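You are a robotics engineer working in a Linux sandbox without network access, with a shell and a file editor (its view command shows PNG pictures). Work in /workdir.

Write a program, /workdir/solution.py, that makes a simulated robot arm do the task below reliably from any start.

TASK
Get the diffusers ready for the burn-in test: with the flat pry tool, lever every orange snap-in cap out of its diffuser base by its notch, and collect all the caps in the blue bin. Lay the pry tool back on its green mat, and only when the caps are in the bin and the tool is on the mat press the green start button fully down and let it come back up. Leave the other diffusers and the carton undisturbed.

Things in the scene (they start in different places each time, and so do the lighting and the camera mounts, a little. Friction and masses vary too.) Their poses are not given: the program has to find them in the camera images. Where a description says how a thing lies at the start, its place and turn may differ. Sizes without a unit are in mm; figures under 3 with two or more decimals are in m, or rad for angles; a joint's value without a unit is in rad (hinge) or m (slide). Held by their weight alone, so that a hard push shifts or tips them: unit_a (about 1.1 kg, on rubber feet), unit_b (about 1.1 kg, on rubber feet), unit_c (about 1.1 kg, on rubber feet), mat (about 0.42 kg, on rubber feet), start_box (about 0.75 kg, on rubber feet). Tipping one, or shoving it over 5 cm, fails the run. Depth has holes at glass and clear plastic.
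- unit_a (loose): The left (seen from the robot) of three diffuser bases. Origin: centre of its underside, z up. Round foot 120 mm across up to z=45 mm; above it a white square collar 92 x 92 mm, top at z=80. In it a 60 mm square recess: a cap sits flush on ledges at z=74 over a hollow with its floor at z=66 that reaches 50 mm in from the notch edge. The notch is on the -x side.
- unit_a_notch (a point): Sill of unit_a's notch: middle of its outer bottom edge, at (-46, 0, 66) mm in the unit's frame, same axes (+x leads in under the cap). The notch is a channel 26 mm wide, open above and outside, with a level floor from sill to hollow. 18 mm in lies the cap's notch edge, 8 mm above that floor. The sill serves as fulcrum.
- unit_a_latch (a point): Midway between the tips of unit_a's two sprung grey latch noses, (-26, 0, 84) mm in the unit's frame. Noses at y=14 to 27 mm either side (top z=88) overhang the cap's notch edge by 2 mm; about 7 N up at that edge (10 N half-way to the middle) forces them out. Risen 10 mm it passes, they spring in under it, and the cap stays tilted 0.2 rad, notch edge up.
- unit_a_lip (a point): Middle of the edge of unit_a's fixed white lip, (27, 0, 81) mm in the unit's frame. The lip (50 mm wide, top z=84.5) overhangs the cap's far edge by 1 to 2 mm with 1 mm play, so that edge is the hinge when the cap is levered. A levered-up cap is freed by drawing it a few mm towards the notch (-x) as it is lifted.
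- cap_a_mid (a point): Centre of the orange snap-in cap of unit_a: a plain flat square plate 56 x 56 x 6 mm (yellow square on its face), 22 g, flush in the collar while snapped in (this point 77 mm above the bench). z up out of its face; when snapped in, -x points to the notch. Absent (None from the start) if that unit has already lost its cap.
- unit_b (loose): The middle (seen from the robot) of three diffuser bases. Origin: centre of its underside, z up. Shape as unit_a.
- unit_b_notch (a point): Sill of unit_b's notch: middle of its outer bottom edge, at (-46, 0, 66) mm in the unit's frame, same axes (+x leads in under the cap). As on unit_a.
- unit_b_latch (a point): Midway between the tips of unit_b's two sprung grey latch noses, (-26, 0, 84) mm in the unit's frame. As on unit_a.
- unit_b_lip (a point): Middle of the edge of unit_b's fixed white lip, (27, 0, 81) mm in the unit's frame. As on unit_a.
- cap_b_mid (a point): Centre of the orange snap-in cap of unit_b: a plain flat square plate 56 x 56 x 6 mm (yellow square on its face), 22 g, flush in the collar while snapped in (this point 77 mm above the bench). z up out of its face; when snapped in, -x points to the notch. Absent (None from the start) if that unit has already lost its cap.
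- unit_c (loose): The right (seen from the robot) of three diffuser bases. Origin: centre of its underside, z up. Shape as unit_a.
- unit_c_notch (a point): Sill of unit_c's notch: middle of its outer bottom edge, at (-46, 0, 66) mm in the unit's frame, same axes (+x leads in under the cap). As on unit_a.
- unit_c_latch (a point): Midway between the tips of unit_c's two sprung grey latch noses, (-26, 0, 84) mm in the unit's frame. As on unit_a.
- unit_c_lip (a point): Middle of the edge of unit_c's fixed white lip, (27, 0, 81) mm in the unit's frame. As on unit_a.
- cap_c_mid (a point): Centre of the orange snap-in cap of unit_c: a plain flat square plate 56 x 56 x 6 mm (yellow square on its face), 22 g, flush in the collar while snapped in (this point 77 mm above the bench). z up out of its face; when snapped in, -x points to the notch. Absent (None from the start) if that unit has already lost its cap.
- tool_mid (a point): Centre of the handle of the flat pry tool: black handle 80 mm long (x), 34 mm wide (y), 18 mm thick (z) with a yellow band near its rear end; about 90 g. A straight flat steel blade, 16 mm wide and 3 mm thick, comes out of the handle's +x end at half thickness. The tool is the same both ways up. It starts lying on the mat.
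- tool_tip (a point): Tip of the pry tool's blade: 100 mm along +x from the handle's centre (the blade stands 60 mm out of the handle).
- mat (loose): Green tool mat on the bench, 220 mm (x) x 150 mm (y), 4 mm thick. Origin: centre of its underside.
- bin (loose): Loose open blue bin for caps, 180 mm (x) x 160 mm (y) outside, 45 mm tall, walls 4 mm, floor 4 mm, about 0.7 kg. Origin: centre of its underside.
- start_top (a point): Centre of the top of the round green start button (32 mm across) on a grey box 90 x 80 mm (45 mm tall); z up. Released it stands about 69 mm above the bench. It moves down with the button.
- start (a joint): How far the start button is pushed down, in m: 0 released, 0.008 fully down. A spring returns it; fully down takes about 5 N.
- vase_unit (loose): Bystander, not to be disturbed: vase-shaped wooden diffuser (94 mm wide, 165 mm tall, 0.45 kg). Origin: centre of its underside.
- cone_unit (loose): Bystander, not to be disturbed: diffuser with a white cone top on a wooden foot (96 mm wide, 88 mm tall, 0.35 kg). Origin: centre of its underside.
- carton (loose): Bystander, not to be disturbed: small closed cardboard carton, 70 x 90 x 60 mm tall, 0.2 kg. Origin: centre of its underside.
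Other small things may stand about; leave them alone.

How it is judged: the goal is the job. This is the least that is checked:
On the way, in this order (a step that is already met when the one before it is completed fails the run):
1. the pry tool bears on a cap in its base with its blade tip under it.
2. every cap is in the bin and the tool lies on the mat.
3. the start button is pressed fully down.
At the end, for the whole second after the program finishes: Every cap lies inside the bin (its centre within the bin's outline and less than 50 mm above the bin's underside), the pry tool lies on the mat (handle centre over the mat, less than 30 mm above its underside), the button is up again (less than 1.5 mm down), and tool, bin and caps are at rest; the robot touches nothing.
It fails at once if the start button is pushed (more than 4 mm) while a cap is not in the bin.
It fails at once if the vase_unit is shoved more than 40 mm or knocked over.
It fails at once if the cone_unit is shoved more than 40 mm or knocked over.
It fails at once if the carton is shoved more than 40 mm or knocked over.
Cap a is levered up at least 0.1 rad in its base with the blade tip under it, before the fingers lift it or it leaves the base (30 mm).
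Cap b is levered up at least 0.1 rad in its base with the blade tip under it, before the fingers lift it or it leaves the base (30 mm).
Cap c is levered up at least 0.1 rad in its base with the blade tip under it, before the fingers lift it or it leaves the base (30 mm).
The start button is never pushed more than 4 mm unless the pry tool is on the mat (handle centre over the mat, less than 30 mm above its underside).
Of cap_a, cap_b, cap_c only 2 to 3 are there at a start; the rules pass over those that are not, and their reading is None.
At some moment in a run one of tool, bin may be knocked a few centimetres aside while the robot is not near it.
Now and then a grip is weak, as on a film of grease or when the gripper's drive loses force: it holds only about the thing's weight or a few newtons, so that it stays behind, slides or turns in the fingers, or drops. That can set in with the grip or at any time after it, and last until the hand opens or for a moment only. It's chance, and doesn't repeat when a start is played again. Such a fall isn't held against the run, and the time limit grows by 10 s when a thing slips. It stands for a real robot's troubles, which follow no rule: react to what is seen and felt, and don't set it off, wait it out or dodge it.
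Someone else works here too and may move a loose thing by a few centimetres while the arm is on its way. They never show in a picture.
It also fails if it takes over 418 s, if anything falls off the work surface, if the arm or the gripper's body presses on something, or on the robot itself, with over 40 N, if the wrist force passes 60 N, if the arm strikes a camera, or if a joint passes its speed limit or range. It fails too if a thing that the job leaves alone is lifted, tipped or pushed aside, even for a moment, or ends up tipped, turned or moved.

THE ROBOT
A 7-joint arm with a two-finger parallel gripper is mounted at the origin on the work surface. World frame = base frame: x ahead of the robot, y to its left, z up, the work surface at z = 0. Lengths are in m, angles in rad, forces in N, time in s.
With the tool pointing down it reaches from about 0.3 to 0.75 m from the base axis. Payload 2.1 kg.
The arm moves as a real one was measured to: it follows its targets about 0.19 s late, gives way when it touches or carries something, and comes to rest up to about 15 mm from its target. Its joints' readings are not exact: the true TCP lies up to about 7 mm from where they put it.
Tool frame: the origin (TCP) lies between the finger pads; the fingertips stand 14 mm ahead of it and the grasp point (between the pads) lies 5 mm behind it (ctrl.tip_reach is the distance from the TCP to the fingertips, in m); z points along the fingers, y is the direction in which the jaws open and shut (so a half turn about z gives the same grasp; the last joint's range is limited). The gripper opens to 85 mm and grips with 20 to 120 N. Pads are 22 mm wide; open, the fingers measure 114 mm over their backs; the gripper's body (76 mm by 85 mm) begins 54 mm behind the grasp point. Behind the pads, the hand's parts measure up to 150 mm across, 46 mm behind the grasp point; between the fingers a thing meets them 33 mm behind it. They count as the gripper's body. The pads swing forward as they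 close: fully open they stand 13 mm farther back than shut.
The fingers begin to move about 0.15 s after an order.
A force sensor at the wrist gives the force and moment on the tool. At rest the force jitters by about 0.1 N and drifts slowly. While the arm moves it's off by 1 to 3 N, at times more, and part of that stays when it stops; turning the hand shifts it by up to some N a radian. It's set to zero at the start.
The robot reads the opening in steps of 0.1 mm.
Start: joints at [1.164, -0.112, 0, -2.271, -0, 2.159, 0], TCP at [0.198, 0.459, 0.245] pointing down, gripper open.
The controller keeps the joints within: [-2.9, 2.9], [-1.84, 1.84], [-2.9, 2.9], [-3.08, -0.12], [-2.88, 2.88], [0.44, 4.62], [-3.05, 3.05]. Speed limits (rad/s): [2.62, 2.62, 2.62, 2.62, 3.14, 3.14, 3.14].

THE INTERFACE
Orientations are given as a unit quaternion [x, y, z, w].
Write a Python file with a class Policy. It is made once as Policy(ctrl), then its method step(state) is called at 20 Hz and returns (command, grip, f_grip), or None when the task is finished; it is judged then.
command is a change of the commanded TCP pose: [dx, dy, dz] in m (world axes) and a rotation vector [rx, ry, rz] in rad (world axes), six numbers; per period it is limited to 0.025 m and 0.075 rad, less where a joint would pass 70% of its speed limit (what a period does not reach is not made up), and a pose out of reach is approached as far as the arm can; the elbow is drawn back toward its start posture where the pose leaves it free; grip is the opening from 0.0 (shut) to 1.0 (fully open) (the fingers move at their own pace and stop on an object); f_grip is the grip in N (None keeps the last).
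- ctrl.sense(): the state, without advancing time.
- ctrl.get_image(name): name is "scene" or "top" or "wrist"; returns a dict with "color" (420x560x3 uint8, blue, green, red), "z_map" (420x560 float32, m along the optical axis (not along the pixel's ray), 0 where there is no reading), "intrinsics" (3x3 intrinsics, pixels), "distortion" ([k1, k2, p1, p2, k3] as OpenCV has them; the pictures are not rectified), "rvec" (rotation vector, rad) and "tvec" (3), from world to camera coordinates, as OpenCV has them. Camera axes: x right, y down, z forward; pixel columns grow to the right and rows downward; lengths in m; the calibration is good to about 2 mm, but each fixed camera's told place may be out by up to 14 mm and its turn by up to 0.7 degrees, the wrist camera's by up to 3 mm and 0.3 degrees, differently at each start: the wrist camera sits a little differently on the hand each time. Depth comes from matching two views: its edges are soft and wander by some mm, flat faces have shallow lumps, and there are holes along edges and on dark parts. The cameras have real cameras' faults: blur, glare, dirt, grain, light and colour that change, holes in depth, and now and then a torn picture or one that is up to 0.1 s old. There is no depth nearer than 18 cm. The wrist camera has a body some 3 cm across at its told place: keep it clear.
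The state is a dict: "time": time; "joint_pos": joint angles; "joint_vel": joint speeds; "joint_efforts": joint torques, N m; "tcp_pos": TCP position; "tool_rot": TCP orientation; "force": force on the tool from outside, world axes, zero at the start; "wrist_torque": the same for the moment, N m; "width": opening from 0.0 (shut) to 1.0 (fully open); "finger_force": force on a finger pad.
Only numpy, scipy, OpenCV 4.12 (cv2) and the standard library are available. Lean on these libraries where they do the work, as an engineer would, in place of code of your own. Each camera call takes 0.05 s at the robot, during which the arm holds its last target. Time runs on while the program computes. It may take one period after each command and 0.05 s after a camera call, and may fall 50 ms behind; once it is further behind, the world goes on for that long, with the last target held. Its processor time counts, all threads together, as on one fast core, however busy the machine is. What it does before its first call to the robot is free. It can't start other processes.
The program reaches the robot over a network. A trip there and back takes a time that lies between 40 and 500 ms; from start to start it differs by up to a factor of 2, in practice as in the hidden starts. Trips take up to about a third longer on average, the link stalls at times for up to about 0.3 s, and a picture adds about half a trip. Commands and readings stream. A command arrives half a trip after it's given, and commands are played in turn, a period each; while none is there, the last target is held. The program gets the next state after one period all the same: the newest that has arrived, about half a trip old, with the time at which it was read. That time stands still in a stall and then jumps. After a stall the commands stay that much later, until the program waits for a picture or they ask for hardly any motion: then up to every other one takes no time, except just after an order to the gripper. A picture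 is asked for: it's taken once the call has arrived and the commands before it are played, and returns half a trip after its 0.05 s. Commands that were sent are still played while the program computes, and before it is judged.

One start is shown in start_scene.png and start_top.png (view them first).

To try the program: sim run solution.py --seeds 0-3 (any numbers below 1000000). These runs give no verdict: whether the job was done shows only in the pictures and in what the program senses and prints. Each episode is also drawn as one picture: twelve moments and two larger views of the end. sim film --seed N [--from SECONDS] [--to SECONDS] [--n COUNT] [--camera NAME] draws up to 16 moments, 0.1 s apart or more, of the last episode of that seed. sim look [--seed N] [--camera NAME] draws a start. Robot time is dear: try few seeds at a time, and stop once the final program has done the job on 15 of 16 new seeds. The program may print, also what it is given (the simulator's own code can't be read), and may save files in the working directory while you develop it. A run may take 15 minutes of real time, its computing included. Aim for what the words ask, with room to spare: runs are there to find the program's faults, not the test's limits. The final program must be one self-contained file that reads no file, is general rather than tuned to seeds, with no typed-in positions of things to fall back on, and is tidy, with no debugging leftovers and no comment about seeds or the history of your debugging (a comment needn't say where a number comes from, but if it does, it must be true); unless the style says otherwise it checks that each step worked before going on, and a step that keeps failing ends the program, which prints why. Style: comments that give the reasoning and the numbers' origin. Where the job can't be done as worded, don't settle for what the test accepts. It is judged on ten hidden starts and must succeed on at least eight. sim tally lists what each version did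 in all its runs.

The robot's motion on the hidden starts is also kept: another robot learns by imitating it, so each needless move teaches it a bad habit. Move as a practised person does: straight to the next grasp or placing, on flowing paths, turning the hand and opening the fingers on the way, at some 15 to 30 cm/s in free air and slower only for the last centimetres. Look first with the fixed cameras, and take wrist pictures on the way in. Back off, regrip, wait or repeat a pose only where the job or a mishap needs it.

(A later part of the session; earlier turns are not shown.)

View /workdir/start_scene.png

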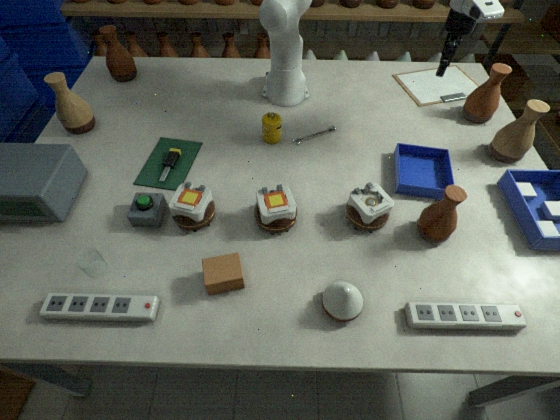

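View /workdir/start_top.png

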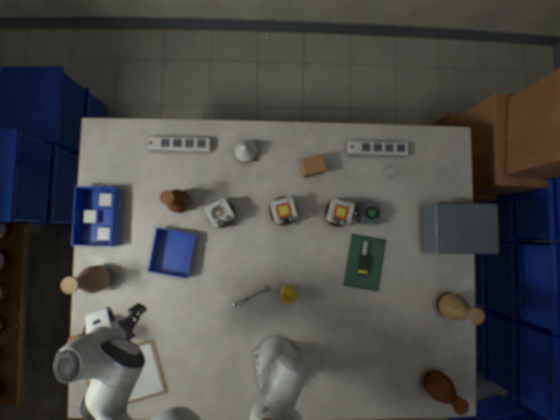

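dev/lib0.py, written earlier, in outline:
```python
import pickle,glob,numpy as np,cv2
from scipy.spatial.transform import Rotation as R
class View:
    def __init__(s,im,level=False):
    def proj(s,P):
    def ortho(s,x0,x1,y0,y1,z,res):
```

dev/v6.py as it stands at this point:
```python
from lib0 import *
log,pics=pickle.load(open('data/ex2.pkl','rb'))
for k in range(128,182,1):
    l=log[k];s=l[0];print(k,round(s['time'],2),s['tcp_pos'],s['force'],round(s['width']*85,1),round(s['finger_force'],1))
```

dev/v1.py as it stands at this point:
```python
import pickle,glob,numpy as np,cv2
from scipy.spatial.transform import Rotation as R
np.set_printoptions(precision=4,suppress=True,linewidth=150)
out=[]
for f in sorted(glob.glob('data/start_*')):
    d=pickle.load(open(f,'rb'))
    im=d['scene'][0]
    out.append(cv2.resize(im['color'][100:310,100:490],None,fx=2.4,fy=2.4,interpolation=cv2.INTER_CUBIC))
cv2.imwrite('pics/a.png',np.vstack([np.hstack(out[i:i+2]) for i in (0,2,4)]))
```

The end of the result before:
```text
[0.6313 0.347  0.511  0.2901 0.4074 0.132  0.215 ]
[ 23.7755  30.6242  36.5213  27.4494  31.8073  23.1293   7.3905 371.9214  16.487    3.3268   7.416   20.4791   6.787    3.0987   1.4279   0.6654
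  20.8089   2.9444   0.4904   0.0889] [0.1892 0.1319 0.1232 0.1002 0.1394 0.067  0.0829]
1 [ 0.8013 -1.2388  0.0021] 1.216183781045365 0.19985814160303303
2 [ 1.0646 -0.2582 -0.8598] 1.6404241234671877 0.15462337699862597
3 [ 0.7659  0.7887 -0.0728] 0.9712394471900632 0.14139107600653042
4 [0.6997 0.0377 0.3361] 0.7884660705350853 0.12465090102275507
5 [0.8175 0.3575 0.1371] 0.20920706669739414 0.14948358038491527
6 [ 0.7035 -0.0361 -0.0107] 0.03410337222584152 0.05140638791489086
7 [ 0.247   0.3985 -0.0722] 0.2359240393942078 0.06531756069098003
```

```bash
cd /workdir; cat > dev/v7.py <<'E'
from lib0 import *
log,pics=pickle.load(open('data/ex2.pkl','rb'))
def patch(v,c,yaw,z,h,res):
    a=np.arange(-h,h,res)+res/2;U,W=np.meshgrid(a,a);cs,sn=np.cos(yaw),np.sin(yaw)
    X=c[0]+U*cs+W*sn;Y=c[1]+U*sn-W*cs
    p=v.proj(np.dstack([X,Y,0*X+z])).astype('f4')
    H=cv2.remap(np.where(v.z>0,v.P[...,2],-1).astype('f4'),p,None,cv2.INTER_NEAREST)
    hm=cv2.applyColorMap(np.clip((H-z+.025)/.04*255,0,255).astype('u1'),cv2.COLORMAP_TURBO);hm[H<-.5]=0
    col=cv2.remap(v.col,p,None,cv2.INTER_CUBIC)
    n=len(a)
    for k in range(-10,11):
        x=int(n/2+k*.01/res);cv2.line(col,(x,0),(x,8+8*(k==0)),(0,0,255));cv2.line(col,(0,x),(8+8*(k==0),x),(0,0,255))
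    return np.vstack([col,hm])
o=[]
v=View(pics[0][1]);o.append(patch(v,(.43,-.423),.116,.0045+.022,.1,.0004))
print([v.P[y-2:y+3,x-5:x+5,2].mean() for x,y in((245,174),(247,205),(250,245),(257,300),(300,200),(420,200))])
for k,px in ((4,(250,218)),(6,(379,254)),(10,(393,253))):
    v=View(pics[k][1]);c=v.P[px[1]-8:px[1]+8,px[0]-8:px[0]+8].reshape(-1,3).mean(0);print(c,c[2]-v.plane@[c[0],c[1],1])
    o.append(patch(v,c,-.5 if k==4 else 0,c[2],.0625,.00025))
cv2.imwrite('pics/a.png',np.hstack(o))
E
python3 dev/v7.py
```

View /workdir/pics/a.png

```text
[np.float64(0.02685690944017724), np.float64(0.035503278943621555), np.float64(0.02665920565862223), np.float64(0.24518243453732672), np.float64(0.008855519277640838), np.float64(0.0033362472756124644)]
[ 0.5769 -0.2347  0.0859] 0.08068539582690253
[0.6783 0.0432 0.0855] 0.0814830363256984
[0.6775 0.0429 0.0863] 0.08212353762620993
```

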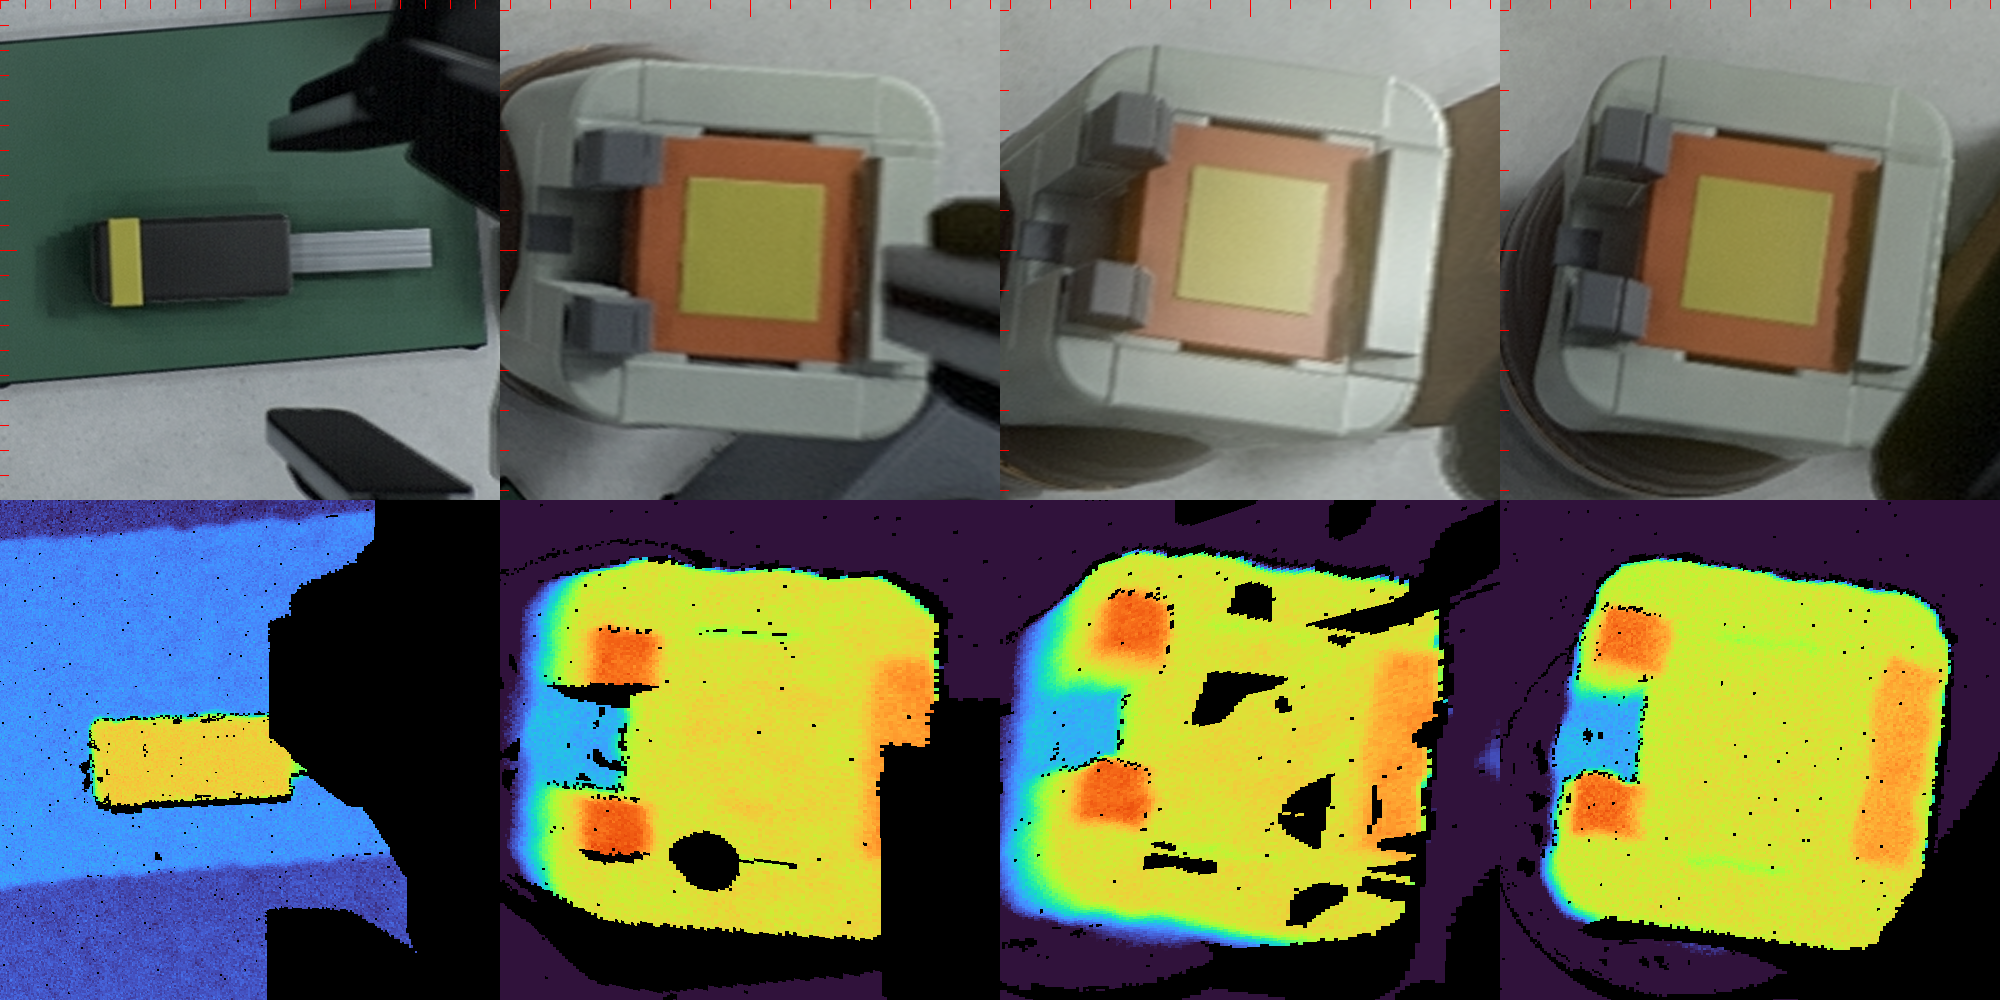

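```bash
cd /workdir; cat > dev/p1_vision.py <<'E'
"""Lever the caps out of the diffusers, bin them, lay the tool back, press start.

The fixed cameras say roughly where things are; a wrist picture on the way in says exactly.
All caps are levered with one grip of the tool, since a levered cap stays up on its latch.

Lengths are in m, angles in rad, forces in N. Sizes come from the task sheet unless they are
marked as measured. A pose is [x, y, z, yaw, lean, roll] of the hand frame, which sits at the
TCP with x pointing away from the wrist camera (along the blade), y to the left and z up out
of the fingers. A positive lean raises x.
"""
from collections import Counter, deque
from dataclasses import dataclass

import cv2
import numpy as np
from scipy import ndimage
from scipy.spatial.transform import Rotation

DT = 0.05
UP = np.array([0.0, 0.0, 1.0])

CAP, CAP_THICK = 0.056, 0.006
COLLAR_TOP = 0.080
SILL = np.array([-0.046, 0.0, -0.014])  # from the middle of a seated cap's face
HANDLE_LONG, HANDLE_WIDE, HANDLE_THICK = 0.080, 0.034, 0.018
TIP_AHEAD = 0.100                       # blade tip, from the handle's centre
BLADE_THICK = 0.003
BAND_BEHIND, BAND_WIDE = 0.026, 0.035   # yellow band, measured in wrist pictures
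MARK = 0.034                            # yellow square on a cap, measured likewise
MAT, MAT_TOP = (0.220, 0.150), 0.004
BIN, BIN_FLOOR = (0.180, 0.160), 0.004
BUTTON_TOP, BUTTON_WIDE, BUTTON_TRAVEL = 0.069, 0.032, 0.008
JAW = 0.085
REACH = 0.80                            # 0.75 with a margin; what lies beyond is scenery


def wrap(angle, period=2 * np.pi):
    return (angle + period / 2) % period - period / 2


def azimuth(v):
    return np.arctan2(v[1], v[0])


def apart(a, b):
    """Distance as seen from above."""
    return np.hypot(a[0] - b[0], a[1] - b[1])


def axes(yaw, lean=0.0, roll=0.0):
    return Rotation.from_euler("ZYX", [yaw, -lean, roll]).as_matrix()


def axes_on(normal, yaw):
    """Axes lying in a plane, with x heading along yaw."""
    x = np.cross([-np.sin(yaw), np.cos(yaw), 0.0], normal)
    x /= np.linalg.norm(x)
    return np.column_stack([x, np.cross(normal, x), normal])


@dataclass
class Thing:
    pos: np.ndarray  # middle of its upper face
    yaw: float = 0.0
    normal: np.ndarray = None

    @property
    def tilt(self):
        return 0.0 if self.normal is None else float(np.arccos(min(self.normal[2], 1.0)))

    def covers(self, point, size, margin):
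        """Whether a point lies over this rectangle, at least margin in from its edges."""
        local = (point - self.pos) @ axes(self.yaw)
        return bool(np.all(np.abs(local[:2]) < np.array(size) / 2 - margin))


# ------------------------------------------------------------------------------- seeing

def fit_plane(points, tolerances):
    """(a, b, c) of z = a x + b y + c, refitted on the points within each tolerance in turn."""
    design = np.column_stack([points[:, :2], np.ones(len(points))]).astype(float)
    coef = np.array([0.0, 0.0, np.median(points[:, 2])])
    for tolerance in tolerances:
        keep = np.abs(design @ coef - points[:, 2]) < tolerance
        if keep.sum() >= 10:
            coef = np.linalg.lstsq(design[keep], points[keep, 2], rcond=None)[0]
    return coef


def plane_normal(coef):
    normal = np.array([-coef[0], -coef[1], 1.0])
    return normal / np.linalg.norm(normal)


class View:
    """One picture as world points, heights above the bench and colour classes."""

    ray_cache = {}

    def __init__(self, name, image):
        self.fixed = name != "wrist"
        self.K = np.asarray(image["intrinsics"], float)
        self.distortion = np.asarray(image["distortion"], float)
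        self.R = Rotation.from_rotvec(np.ravel(image["rvec"])).as_matrix()
        self.eye = -self.R.T @ np.ravel(image["tvec"])
        depth = image["z_map"]
        if name not in self.ray_cache:
            pixels = np.indices(depth.shape, np.float32)[::-1].reshape(2, -1).T
            self.ray_cache[name] = self.rays(pixels).reshape(*depth.shape, 3).astype(np.float32)
        local = self.ray_cache[name] * np.where(depth > 0, depth, np.nan)[..., None]
        colour = cv2.GaussianBlur(image["color"], (0, 0), 0.7).astype(np.float32)

        # The bench is the reference for both height and white balance.
        sample = local[::6, ::6].reshape(-1, 3) @ self.R + self.eye
        shades = colour[::6, ::6].reshape(-1, 3)
        on_bench = ((np.abs(sample[:, 2]) < 0.04) & (np.hypot(*sample[:, :2].T) < 0.9)
                    & (shades.min(1) > 0.65 * shades.max(1)))
        self.bench, grey = np.zeros(3), np.full(3, 160.0)
        if on_bench.sum() > 100:
            self.bench = fit_plane(sample[on_bench], (0.02, 0.008, 0.004))
            grey = np.median(shades[on_bench], axis=0)
        if self.fixed:
            # Levelling the bench removes the told pose's tilt and height error. The wrist
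            # camera is left as told: its view shares the arm's errors, so they cancel.
            normal = plane_normal(self.bench)
            self.R = self.R @ Rotation.align_vectors([UP], [normal])[0].as_matrix().T
            self.eye[2] = (self.eye[2] - self.bench_z(self.eye)) * normal[2]
            self.bench = np.zeros(3)
        self.points = cv2.transform(local, np.column_stack([self.R.T, self.eye]))
        self.height = self.points[..., 2] - self.bench_z(self.points)
        self.colour = colour / grey.astype(np.float32)

        # Hues in degrees, measured: orange 17-22 (wood too), yellow 48-57, greens 120-160,
        # blue 220-230. Glare takes the saturation of yellow and orange down to about 0.3.
        hue, sat, value = cv2.split(cv2.cvtColor(self.colour, cv2.COLOR_BGR2HSV))
        self.hue, self.sat, self.value = hue, sat, value
        self.yellow = (hue > 38) & (hue < 75) & (sat > 0.18) & (value > 0.4)
        self.orange = ((hue < 34) | (hue > 350)) & (sat > 0.18) & (value > 0.3)
        self.green = (hue > 95) & (hue < 180) & (sat > 0.2)
        self.blue = (hue > 200) & (hue < 255) & (sat > 0.28)

    def bench_z(self, p):
        return self.bench[0] * p[..., 0] + self.bench[1] * p[..., 1] + self.bench[2]

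    def rays(self, pixels):
        flat = cv2.undistortPoints(np.asarray(pixels, float).reshape(-1, 1, 2), self.K,
                                   self.distortion)[:, 0]
        return np.column_stack([flat, np.ones(len(flat))])

    def on_plane(self, pixels, origin, normal=UP):
        rays = self.rays(pixels) @ self.R
        return self.eye + rays * ((origin - self.eye) @ normal / (rays @ normal))[:, None]

    def near(self, centre, radius):
        """The world points within a radius, as seen from above."""
        p = self.points
        return p[(p[..., 0] - centre[0]) ** 2 + (p[..., 1] - centre[1]) ** 2 < radius ** 2]

    def flatten(self, origin, frame, half, step):
        """A grid (x, y) on a plane, and a function that resamples any image layer onto it."""
        line = np.arange(-half, half + step / 2, step)
        x, y = np.meshgrid(line, line)
        # Projecting a coarse grid and interpolating is exact enough and much quicker.
        knots = np.linspace(line[0], line[-1], 17)
        world = origin + np.stack(np.meshgrid(knots, knots), -1).reshape(-1, 2) @ frame[:, :2].T
        pixels = cv2.projectPoints((world - self.eye) @ self.R.T, np.zeros(3), np.zeros(3),
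                                   self.K, self.distortion)[0].reshape(17, 17, 2)
        index = (np.array([y, x]) - line[0]) / (knots[1] - knots[0])
        u, v = (ndimage.map_coordinates(pixels[..., k], index, np.float32, 1, "nearest")
                for k in (0, 1))
        return x, y, lambda layer: cv2.remap(layer.astype(np.float32), u, v, cv2.INTER_LINEAR)

    def blobs(self, mask, least, most):
        """(centre, world points) of the patches of a mask whose area in m^2 is in a range."""
        count, labels, stats, centres = cv2.connectedComponentsWithStats(mask.astype(np.uint8))
        for k in np.flatnonzero(stats[1:count, cv2.CC_STAT_AREA] >= 12) + 1:
            u, v, w, h, pixels = stats[k]
            points = self.points[v:v + h, u:u + w][labels[v:v + h, u:u + w] == k]
            points = points[np.isfinite(points[:, 2])]
            if len(points) < 5:
                continue
            level = np.median(points, axis=0).astype(float)
            centre, du, dv = self.on_plane(centres[k] + [[0, 0], [1, 0], [0, 1]], level)
            area = pixels * np.linalg.norm(np.cross(du - centre, dv - centre))
            if least < area < most and np.hypot(*centre[:2]) < REACH and centre[2] > -0.02:
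                yield centre, points


def middle_patch(mask):
    """The connected part of a mask that covers most of its middle."""
    labels, _ = ndimage.label(mask)
    n = len(mask)
    middle = labels[n * 3 // 8:n * 5 // 8, n * 3 // 8:n * 5 // 8]
    if not middle.any():
        return None
    return ndimage.binary_fill_holes(labels == np.bincount(middle[middle > 0]).argmax())


def fit_cap(view, centre, face_up):
    """A cap's pose from its yellow square or, face down, from its outline. None if it isn't one.

    Depth gives the plane, colour the place within it: depth edges wander, colour edges don't.
    """
    normal = UP
    if not view.fixed:
        points = view.near(centre, 0.022)
        if len(points) < 100:
            return None
        coef = fit_plane(points, (0.02, 0.003, 0.0015))
        normal = plane_normal(coef)
        centre = np.r_[centre[:2], coef @ [centre[0], centre[1], 1]]
    frame = axes_on(normal, 0.0)
    x, y, sample = view.flatten(centre, frame, 0.045, 0.001 if view.fixed else 0.0005)
    side = MARK if face_up else CAP
    shape = middle_patch(sample(view.yellow if face_up else bright_orange(view)) > 0.5)
    if shape is None:
        return None
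    # The fourth moment of a square points along its diagonal.
    z = x + 1j * y
    middle = z[shape].mean()
    turn = np.angle(-((z[shape] - middle) ** 4).sum()) / 4
    z = (z - middle) * np.exp(-1j * turn)
    out = np.maximum(np.abs(z.real), np.abs(z.imag))
    ideal = out < side / 2
    if (shape & ideal).sum() < (0.6 if view.fixed else 0.82) * (shape | ideal).sum():
        return None
    if face_up and sample(view.orange)[(out > 0.020) & (out < 0.025)].mean() < 0.4:
        return None
    return Thing(centre + frame[:, :2] @ [middle.real, middle.imag],
                 azimuth(frame[:, :2] @ [np.cos(turn), np.sin(turn)]), normal)


def bright_orange(view):
    return view.orange & (view.sat > 0.5) & (view.value > 0.55) & (view.hue < 27)


def find_caps(view, face_down_too=False):
    caps = [fit_cap(view, centre, True) for centre, _ in view.blobs(view.yellow, 5e-4, 22e-4)]
    caps = [cap for cap in caps if cap]
    if face_down_too:
        for centre, points in view.blobs(bright_orange(view), 18e-4, 48e-4):
            # The wood has a cap's hue, but no wooden part is this small, square and thin.
            thin = np.ptp(np.percentile(points[:, 2], [10, 90])) < 0.025
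            if thin and all(apart(centre, cap.pos) > 0.03 for cap in caps):
                caps += filter(None, [fit_cap(view, centre, False)])
    return caps


def notch_yaw(view, cap):
    """The heading that leads in through the notch of a cap's base, or None without a base.

    On the notch side the latches stand 22 mm above the channel between them.
    """
    points = view.near(cap.pos, 0.055) - cap.pos
    steps = {}
    for yaw in cap.yaw + np.arange(4) * np.pi / 2:
        x, y, z = (points @ axes(yaw)).T
        edge = (x > -0.043) & (x < -0.031)
        channel, latches = z[edge & (np.abs(y) < 0.008)], z[edge & (np.abs(np.abs(y) - 0.021) < 0.005)]
        if min(len(channel), len(latches)) >= 8:
            steps[yaw] = np.median(latches) - np.median(channel)
    best = max(steps, key=steps.get, default=None)
    return best if best is not None and steps[best] > 0.012 else None


def find_tool(view):
    """The handle: a yellow band with a black bar on one side of it. None if it isn't seen."""
    best, best_score = None, 0.3
    black = np.clip((0.62 - view.value) / 0.2, 0, 1) * np.clip(1.6 - 3 * view.sat * view.value / 0.3, 0, 1)
    for band, _ in view.blobs(view.yellow, 1.2e-4, 11e-4):
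        x, y, sample = view.flatten(band, np.eye(3), 0.075, 0.002)
        dark = sample(black)
        for yaw in np.radians(np.arange(0, 360, 4)):
            along = x * np.cos(yaw) + y * np.sin(yaw)
            across = np.abs(y * np.cos(yaw) - x * np.sin(yaw))
            bar = (along > 0.010) & (along < 0.062)
            score = (dark[bar & (across < 0.014)].mean()
                     - dark[bar & (across > 0.020) & (across < 0.032)].mean())
            if score > best_score:
                best, best_score = (band, yaw), score
    if best is None:
        return None
    band, yaw = best
    tool = Thing(band + axes(yaw)[:, 0] * BAND_BEHIND, yaw, UP)
    return tool if view.fixed else refine_tool(view, tool, band)


def refine_tool(view, tool, band):
    """Tilt and exact heading of the handle from the depth on its upper face."""
    points = view.near(tool.pos, 0.06)
    x, y, z = ((points - tool.pos) @ axes(tool.yaw)).T
    core = (np.abs(x) < 0.034) & (np.abs(y) < 0.007)
    if core.sum() < 100 or np.ptp(x[core]) < 0.04:
        return tool
    slope, offset = np.polyfit(x[core], z[core], 1)
    rise = z - slope * x - offset
    face = (np.abs(rise) < 0.004) & (np.abs(x) < 0.045) & (np.abs(y) < 0.024)
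    normal = plane_normal(fit_plane(points[face], (0.05, 0.003, 0.002)))
    ends = [points[face & (np.abs(x - at) < 0.008)] for at in (-0.026, 0.024)]
    yaw = tool.yaw
    if min(map(len, ends)) > 150:
        frame = axes(yaw)
        rear, front = (np.percentile((end - tool.pos) @ frame[:, 1], [3, 97]).mean() for end in ends)
        yaw += np.clip(np.arctan2(front - rear, 0.050), -0.06, 0.06)
    return Thing(band + axes_on(normal, yaw)[:, 0] * BAND_BEHIND, yaw, normal)


def band_in_hand(view, pose):
    """Where the held tool's band is in the hand frame, or None.

    It is too near for depth, so its known width gives the distance.
    """
    frame = axes(*pose[3:])
    guess = pose[:3] + frame @ [-0.040, 0.0, 0.008]
    x, y, sample = view.flatten(guess, frame, 0.036, 0.00025)
    yellow = view.colour[..., 1] - view.colour[..., 0]
    level = sample(yellow * view.yellow)
    band = middle_patch(level > 0.5 * np.percentile(level, 97))
    if band is None:
        return None
    rows = band.sum(axis=0)
    width = np.median(rows[rows > 0.7 * rows.max()]) * 0.00025
    if not 0.7 < width / BAND_WIDE < 1.5:
        return None
    seen = guess + frame[:, :2] @ [x[band].mean(), y[band].mean()]
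    return (view.eye + (seen - view.eye) * BAND_WIDE / width - pose[:3]) @ frame


def fit_rectangle(view, inside, size, z, guess):
    """The rectangle that covers most of a colour and least of the bare bench.

    What the hand hides counts for neither, so two edges in view are enough.
    """
    cell, n = 0.004, 121
    bare = (view.height < 0.012) & (view.sat < 0.2)
    votes = np.zeros((n, n), np.float32)
    for mask, vote in ((bare, -1), (inside, 1)):
        index = np.round((view.points[mask][:, :2] - guess[:2]) / cell + n // 2)
        index = index[((index >= 0) & (index < n)).all(axis=1)].astype(int)
        votes[index[:, 1], index[:, 0]] = vote
    box = tuple(int(side / cell) | 1 for side in size)
    best = (0.0, None)
    for degrees in range(0, 180, 3):
        turn = cv2.getRotationMatrix2D((n // 2, n // 2), degrees, 1)
        score = cv2.boxFilter(cv2.warpAffine(votes, turn, (n, n)), -1, box, borderType=0)
        _, top, _, at = cv2.minMaxLoc(score)
        if top > best[0]:
            frame = axes(np.radians(degrees))
            centre = np.r_[guess[:2], z] + frame[:, :2] @ (np.array(at) - n // 2) * cell
            centre[2] += view.bench_z(centre)
            best = (top, Thing(centre, np.radians(degrees)))
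    return best[1] if best[0] > 0.2 else None


def find_rectangle(view, mask, size, z, last):
    """The mat or the bin: near where it last was, else the patch of most nearly its size."""
    if last is not None:
        return fit_rectangle(view, mask, size, z, last.pos)

    def misfit(blob):
        sides = cv2.minAreaRect(np.ascontiguousarray(blob[1][:, :2]))[1]
        return np.abs(np.sort(sides) - np.sort(size)).sum()

    area = size[0] * size[1]
    blob = min(view.blobs(mask, 0.3 * area, 2 * area), key=misfit, default=None)
    return blob and fit_rectangle(view, mask, size, z, blob[0])


def find_mat(view, last=None):
    return find_rectangle(view, view.green & (view.height < 0.02), MAT, MAT_TOP, last)


def find_bin(view, last=None):
    return find_rectangle(view, view.blue & (view.height < 0.06), BIN, BIN_FLOOR, last)


def find_button(view):
    """The green disc at the button's height."""
    raised = view.green & (np.abs(view.height - BUTTON_TOP) < 0.02)
    raised = cv2.morphologyEx(raised.astype(np.uint8), cv2.MORPH_OPEN, np.ones((3, 3)))
    for centre, points in view.blobs(raised, 4e-4, 20e-4):
        if np.ptp(points[:, :2], axis=0).max() > 2 * BUTTON_WIDE:
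            continue
        if view.fixed:
            return Thing(np.r_[centre[:2], BUTTON_TOP])
        top = points[points[:, 2] > np.percentile(points[:, 2], 80) - 0.002]
        middle, _ = cv2.minEnclosingCircle(np.ascontiguousarray(top[:, :2]) * 1000)
        return Thing(np.r_[np.array(middle) / 1000, np.median(top[:, 2])])
    return None

E
cat > dev/t1.py <<'E'
import sys,time,pickle,glob; sys.path.insert(0,'dev')
from p1_vision import *
np.set_printoptions(precision=4,suppress=True,linewidth=150)
def S(t): return None if t is None else '%s y%.1f t%.2f'%(np.round(t.pos*1000,1),np.degrees(t.yaw),t.tilt)
def rep(n,im):
    t=[time.process_time()];v=View(n,im);t.append(time.process_time())
    c=find_caps(v,True);t.append(time.process_time());tool=find_tool(v);t.append(time.process_time());m=find_mat(v);b=find_bin(v);t.append(time.process_time());bt=find_button(v);t.append(time.process_time())
    print(n,'caps',[S(x) for x in c],[] if v.fixed else [notch_yaw(v,x) for x in c],'\n    tool',S(tool),'mat',S(m),'bin',S(b),'btn',S(bt),np.round(np.diff(t)*1000))
    return v
if __name__=='__main__':
  for f in sorted(glob.glob('data/start_*')):
    d=pickle.load(open(f,'rb'));print(f)
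    for n in('scene','top'): rep(n,d[n][0])
  for f in('ex1','ex2'):
    for k,(n,im,st,_) in enumerate(pickle.load(open('data/%s.pkl'%f,'rb'))[1]):
        print(f,k,end=' ');v=rep(n,im)
        if f=='ex2' and k==2:
            e=(Rotation.from_quat(st['tool_rot'])*Rotation.from_euler('x',np.pi)).as_euler('ZYX')*[1,-1,1]
            print('band',band_in_hand(v,np.r_[st['tcp_pos'],e]))
E
python3 dev/t1.py
```

```text
data/start_0_1086.pkl
scene caps ['[ 617.8 -182.    79.9] y-14.1 t0.00', '[635.  252.4  79.4] y22.5 t0.00'] [] 
    tool [ 425.8 -327.8   19.5] y12.0 t0.00 mat [ 454.8 -327.4    4. ] y9.0 t0.00 bin [395.9 413.    4. ] y171.0 t0.00 btn [558.1 427.7  69. ] y0.0 t0.00 [47. 11. 17. 37.  3.]
top caps ['[643.7 246.5  80.9] y23.4 t0.00', '[ 624.6 -184.9   83. ] y-17.4 t0.00'] [] 
    tool [ 433.2 -331.2   16.7] y12.0 t0.00 mat [ 457. -333.    4.] y9.0 t0.00 bin [402.9 404.1   4. ] y171.0 t0.00 btn [566.  426.5  69. ] y0.0 t0.00 [37. 13. 31. 35.  2.]
data/start_1_1085.pkl
scene caps ['[ 582.3 -235.8   79.5] y-31.2 t0.00', '[683.3  44.1  81.5] y-5.1 t0.00'] [] 
    tool [ 410.5 -427.6   18.9] y12.0 t0.00 mat [ 435.2 -399.6    4. ] y12.0 t0.00 bin [385.9 337.7   4. ] y177.0 t0.00 btn [ 619.  -368.6   69. ] y0.0 t0.00 [15. 14.  8. 37.  3.]
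top caps ['[672.8  56.3  80.4] y-9.7 t0.00', '[ 572.8 -225.4   78.7] y-35.3 t0.00'] [] 
    tool [ 401.4 -416.5   20.3] y12.0 t0.00 mat [ 418.9 -389.3    4. ] y12.0 t0.00 bin [371.1 347.8   4. ] y0.0 t0.00 btn [ 607.1 -359.3   69. ] y0.0 t0.00 [13. 12. 16. 33.  2.]
data/start_2_1087.pkl
scene caps ['[578.4 266.6  80.9] y16.9 t0.00', '[ 571.7 -214.5   79.8] y-28.6 t0.00', '[623.8  34.2  80.6] y-13.2 t0.00'] [] 
    tool None mat [ 334.  -349.9    4. ] y6.0 t0.00 bin [375.5 337.8   4. ] y15.0 t0.00 btn [ 625.1 -349.4   69. ] y0.0 t0.00 [15. 12. 21. 35.  3.]
top caps ['[633.   31.8  75.4] y-19.1 t0.00', '[587.4 264.5  78.5] y11.3 t0.00', '[ 580.7 -215.1   83. ] y-28.5 t0.00'] [] 
    tool [ 331.  -342.7   12.4] y8.0 t0.00 mat [ 341.4 -349.8    4. ] y6.0 t0.00 bin [383.4 331.6   4. ] y18.0 t0.00 btn [ 629.8 -351.4   69. ] y0.0 t0.00 [15. 14. 22. 37.  3.]
data/start_3_1084.pkl
scene caps ['[588.6 264.6  80.4] y25.7 t0.00', '[ 590.6 -183.    83.2] y-3.3 t0.00', '[598.2  11.6  80.5] y-7.9 t0.00'] [] 
    tool [ 386.3 -321.9   18.8] y24.0 t0.00 mat [ 414.7 -336.7    4. ] y18.0 t0.00 bin [368.2 360.9   4. ] y0.0 t0.00 btn [532.1 426.1  69. ] y0.0 t0.00 [15. 14. 18. 35.  2.]
top caps ['[612.4  17.2  79.2] y-0.3 t0.00', '[604.1 271.4  78. ] y25.7 t0.00', '[ 602.8 -178.    79.3] y-2.3 t0.00'] [] 
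    tool [ 401.1 -317.1   11.5] y24.0 t0.00 mat [ 427.3 -332.6    4. ] y18.0 t0.00 bin [389.8 365.4   4. ] y3.0 t0.00 btn [543.1 435.3  69. ] y0.0 t0.00 [13. 12. 21. 37.  3.]
data/start_4_2169.pkl
scene caps ['[600.2 204.4  82.7] y11.3 t0.00', '[666.7 -38.9  81.4] y-17.9 t0.00'] [] 
    tool [ 395.7 -444.1   23.7] y16.0 t0.00 mat [ 405.9 -432.3    4. ] y15.0 t0.00 bin [350.8 416.5   4. ] y21.0 t0.00 btn [593.3 335.2  69. ] y0.0 t0.00 [15. 12. 16. 34.  3.]
top caps ['[663.9 -38.   83.2] y-17.7 t0.00', '[600.  208.1  79.1] y15.3 t0.00'] [] 
    tool [ 383.7 -444.7   14.3] y16.0 t0.00 mat [ 398.  -430.4    4. ] y15.0 t0.00 bin [348.5 424.4   4. ] y21.0 t0.00 btn [595.7 343.3  69. ] y0.0 t0.00 [13. 16. 31. 36.  3.]
data/start_5_2190.pkl
scene caps ['[555.9 212.   80.2] y9.9 t0.00', '[600.  -87.2  81.4] y-19.9 t0.00', '[ 614.6 -271.1   78.2] y-23.8 t0.00'] [] 
    tool [ 390.5 -410.4   17.7] y4.0 t0.00 mat [ 409.6 -399.4    4. ] y3.0 t0.00 bin [346.  335.3   4. ] y168.0 t0.00 btn [548.5 404.7  69. ] y0.0 t0.00 [16. 13. 22. 35.  3.]
top caps ['[ 607.4 -269.8   80.7] y-27.3 t0.00', '[592.9 -84.8  80.5] y-17.4 t0.00', '[554.8 215.8  80.1] y5.8 t0.00'] [] 
    tool [ 381.3 -407.9   20.3] y4.0 t0.00 mat [ 394.1 -395.9    4. ] y3.0 t0.00 bin [344.8 343.5   4. ] y168.0 t0.00 btn [546.6 408.4  69. ] y0.0 t0.00 [18. 13. 21. 37.  3.]
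ex1 0 wrist caps [] [] 
    tool None mat None bin None btn None [43.  4. 12.  4.  2.]
ex1 1 wrist caps [] [] 
    tool [561.9 231.1  76.2] y85.2 t0.24 mat None bin None btn None [19.  4. 14.  3.  1.]
ex1 2 wrist caps [] [] 
    tool [ 406.5 -428.9   26.7] y9.5 t0.01 mat [ 422.6 -403.6    8.3] y12.0 t0.00 bin None btn None [ 9.  4. 13. 25.  2.]
ex1 3 wrist caps [] [] 
    tool [ 406.5 -429.1   26.7] y9.5 t0.01 mat [ 424.4 -403.4    8.4] y12.0 t0.00 bin None btn None [11.  3. 12. 24.  2.]
ex1 4 wrist caps [] [] 
    tool [ 410.7 -430.3   13.8] y12.0 t0.03 mat [ 429.1 -398.2    8.9] y12.0 t0.00 bin None btn None [ 9. 10. 11. 22.  2.]
ex1 5 wrist caps [] [] 
    tool None mat None bin None btn None [15.  3.  2.  3.  2.]
ex1 6 wrist caps [] [] 
    tool None mat None bin None btn None [9. 3. 3. 4. 2.]
ex1 7 wrist caps [] [] 
    tool [ 408.5 -424.6   26.9] y7.8 t0.02 mat [ 421.9 -403.1    8.8] y12.0 t0.00 bin None btn None [ 9.  3. 10. 25.  1.]
ex1 8 wrist caps [] [] 
    tool None mat [ 440.3 -397.6   10.4] y12.0 t0.00 bin None btn None [ 8.  3.  2. 19.  2.]
ex1 9 wrist caps [] [] 
    tool [ 561.9 -216.1   64.8] y156.0 t0.89 mat [ 426.9 -399.8    9.1] y12.0 t0.00 bin None btn None [ 8.  3.  8. 19.  2.]
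ex1 10 wrist caps ['[ 579.4 -233.2   85.8] y-31.1 t0.04'] [np.float64(-0.5421551287926504)] 
    tool [631.8  44.4  56.9] y195.4 t0.98 mat None bin None btn None [ 8. 14.  9.  2.  2.]
ex1 11 scene caps ['[ 582.7 -235.4   80.2] y-31.4 t0.00', '[682.8  44.4  80.8] y-6.7 t0.00'] [] 
    tool [ 411.3 -422.7   17.4] y8.0 t0.00 mat [ 436.2 -402.3    4. ] y12.0 t0.00 bin [386.4 337.8   4. ] y177.0 t0.00 btn [ 618.8 -368.    69. ] y0.0 t0.00 [ 9. 10. 11. 31.  2.]
ex2 0 wrist caps [] [] 
    tool [ 406.8 -429.6   26.7] y8.8 t0.01 mat [ 421.1 -399.8    8.7] y12.0 t0.00 bin None btn None [ 9.  3. 10. 22.  2.]
ex2 1 wrist caps [] [] 
    tool None mat None bin None btn None [6. 2. 2. 2. 2.]
ex2 2 wrist caps [] [] 
    tool None mat None bin None btn None [6. 2. 2. 2. 1.]
band [-0.0286 -0.0025  0.0035]
ex2 3 wrist caps [] [] 
    tool [ 407.5 -430.8   26.9] y6.5 t0.02 mat [ 420.1 -401.     8.8] y12.0 t0.00 bin None btn None [ 8.  3.  9. 22.  1.]
ex2 4 wrist caps ['[ 578.  -235.2   85.1] y-32.2 t0.01'] [np.float64(-0.5619832952586413)] 
    tool None mat [ 424.5 -400.1    9.5] y12.0 t0.00 bin None btn None [ 7.  9.  2. 18.  1.]
ex2 5 wrist caps ['[ 578.7 -235.1   85.5] y-32.2 t0.01'] [np.float64(-0.5614111279699272)] 
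    tool None mat None bin None btn None [ 9. 15.  6.  3.  3.]
ex2 6 wrist caps ['[679.7  45.9  84.7] y-8.4 t0.02'] [np.float64(-0.14679604506518626)] 
    tool [655.3  -5.5  37.2] y176.0 t0.79 mat None bin None btn None [ 9. 11. 14.  3.  2.]
ex2 7 scene caps ['[ 582.4 -235.8   79.9] y-30.0 t0.00', '[683.   44.2  81.1] y-5.9 t0.00'] [] 
    tool [ 413.  -427.8   20. ] y8.0 t0.00 mat [ 435.6 -398.8    4. ] y12.0 t0.00 bin [387.6 336.8   4. ] y177.0 t0.00 btn [ 618.6 -367.7   69. ] y0.0 t0.00 [ 8.  9.  6. 29.  2.]
ex2 8 top caps ['[672.6  55.1  79.6] y-11.6 t0.00', '[ 572.6 -225.9   80.2] y-35.2 t0.00'] [] 
    tool [ 402.7 -418.7   17.6] y8.0 t0.00 mat [ 418.3 -389.2    4. ] y12.0 t0.00 bin [373.5 350.3   4. ] y177.0 t0.00 btn [ 607.5 -360.2   69. ] y0.0 t0.00 [ 7. 12. 18. 28.  2.]
ex2 9 wrist caps ['[680.1  45.8  85.5] y-8.2 t0.01'] [np.float64(-0.1428082297566199)] 
    tool None mat None bin None btn None [7. 9. 2. 1. 1.]
ex2 10 wrist caps ['[679.9  43.1  84.7] y-8.2 t0.01'] [np.float64(-0.14391125215803552)] 
    tool None mat None bin None btn None [7. 9. 6. 2. 1.]
ex2 11 wrist caps [] [] 
    tool [568.5 222.9  74.9] y60.0 t0.19 mat None bin None btn None [8. 3. 9. 3. 1.]
```

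```bash
cd /workdir; cat > dev/t2.py <<'E'
from t1 import *
o=[]
for f in sorted(glob.glob('data/start_*')):
    d=pickle.load(open(f,'rb'))
    vt=View('top',d['top'][0]);t=find_tool(vt);col=[]
    for v in (View('scene',d['scene'][0]),vt):
        x,y,s=v.flatten(t.pos,axes(t.yaw),.075,.0005)
        c=s(v.colour);print(c[140:160,130:200].mean((0,1)),c[60:90,130:200].mean((0,1)),c[140:160,90:105].mean((0,1)))
        col.append(np.clip(c*160,0,255).astype('u1'));col.append(np.dstack([s(v.blue),s(v.green),s(v.yellow)]).astype('u1')*255)
    o.append(np.vstack(col))
cv2.imwrite('pics/a.png',np.hstack(o))
E
python3 dev/t2.py
```

View /workdir/pics/a.png

```text
[0.2169 0.2067 0.2054] [0.4138 0.4843 0.2996] [0.2232 0.3644 0.4262]
[0.2431 0.2358 0.2318] [0.3974 0.4681 0.2812] [0.3631 0.7772 0.93  ]
[0.1704 0.2348 0.215 ] [0.3512 0.438  0.2777] [0.3405 0.5773 0.5044]
[0.2111 0.2099 0.1993] [0.508  0.5547 0.3889] [0.3571 0.8575 0.8963]
[0.2152 0.216  0.2231] [0.3822 0.4294 0.3289] [0.1688 0.1928 0.2136]
[0.2486 0.2465 0.2343] [0.2953 0.3597 0.2326] [0.3204 0.7366 0.8618]
[0.2211 0.2055 0.2129] [0.3115 0.3704 0.2342] [0.2212 0.2199 0.2052]
[0.3957 0.3829 0.3787] [0.4683 0.5171 0.3856] [0.4721 0.9036 0.972 ]
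[0.1658 0.1708 0.1693] [0.2923 0.361  0.2175] [0.4166 0.7273 0.7682]
[0.1719 0.1895 0.1798] [0.3138 0.4093 0.2212] [0.3044 0.7646 0.8504]
[0.1255 0.1619 0.1998] [0.3191 0.3988 0.2221] [0.2796 0.4647 0.4069]
[0.2162 0.2062 0.1965] [0.3953 0.4717 0.2741] [0.3366 0.7367 0.8534]
```

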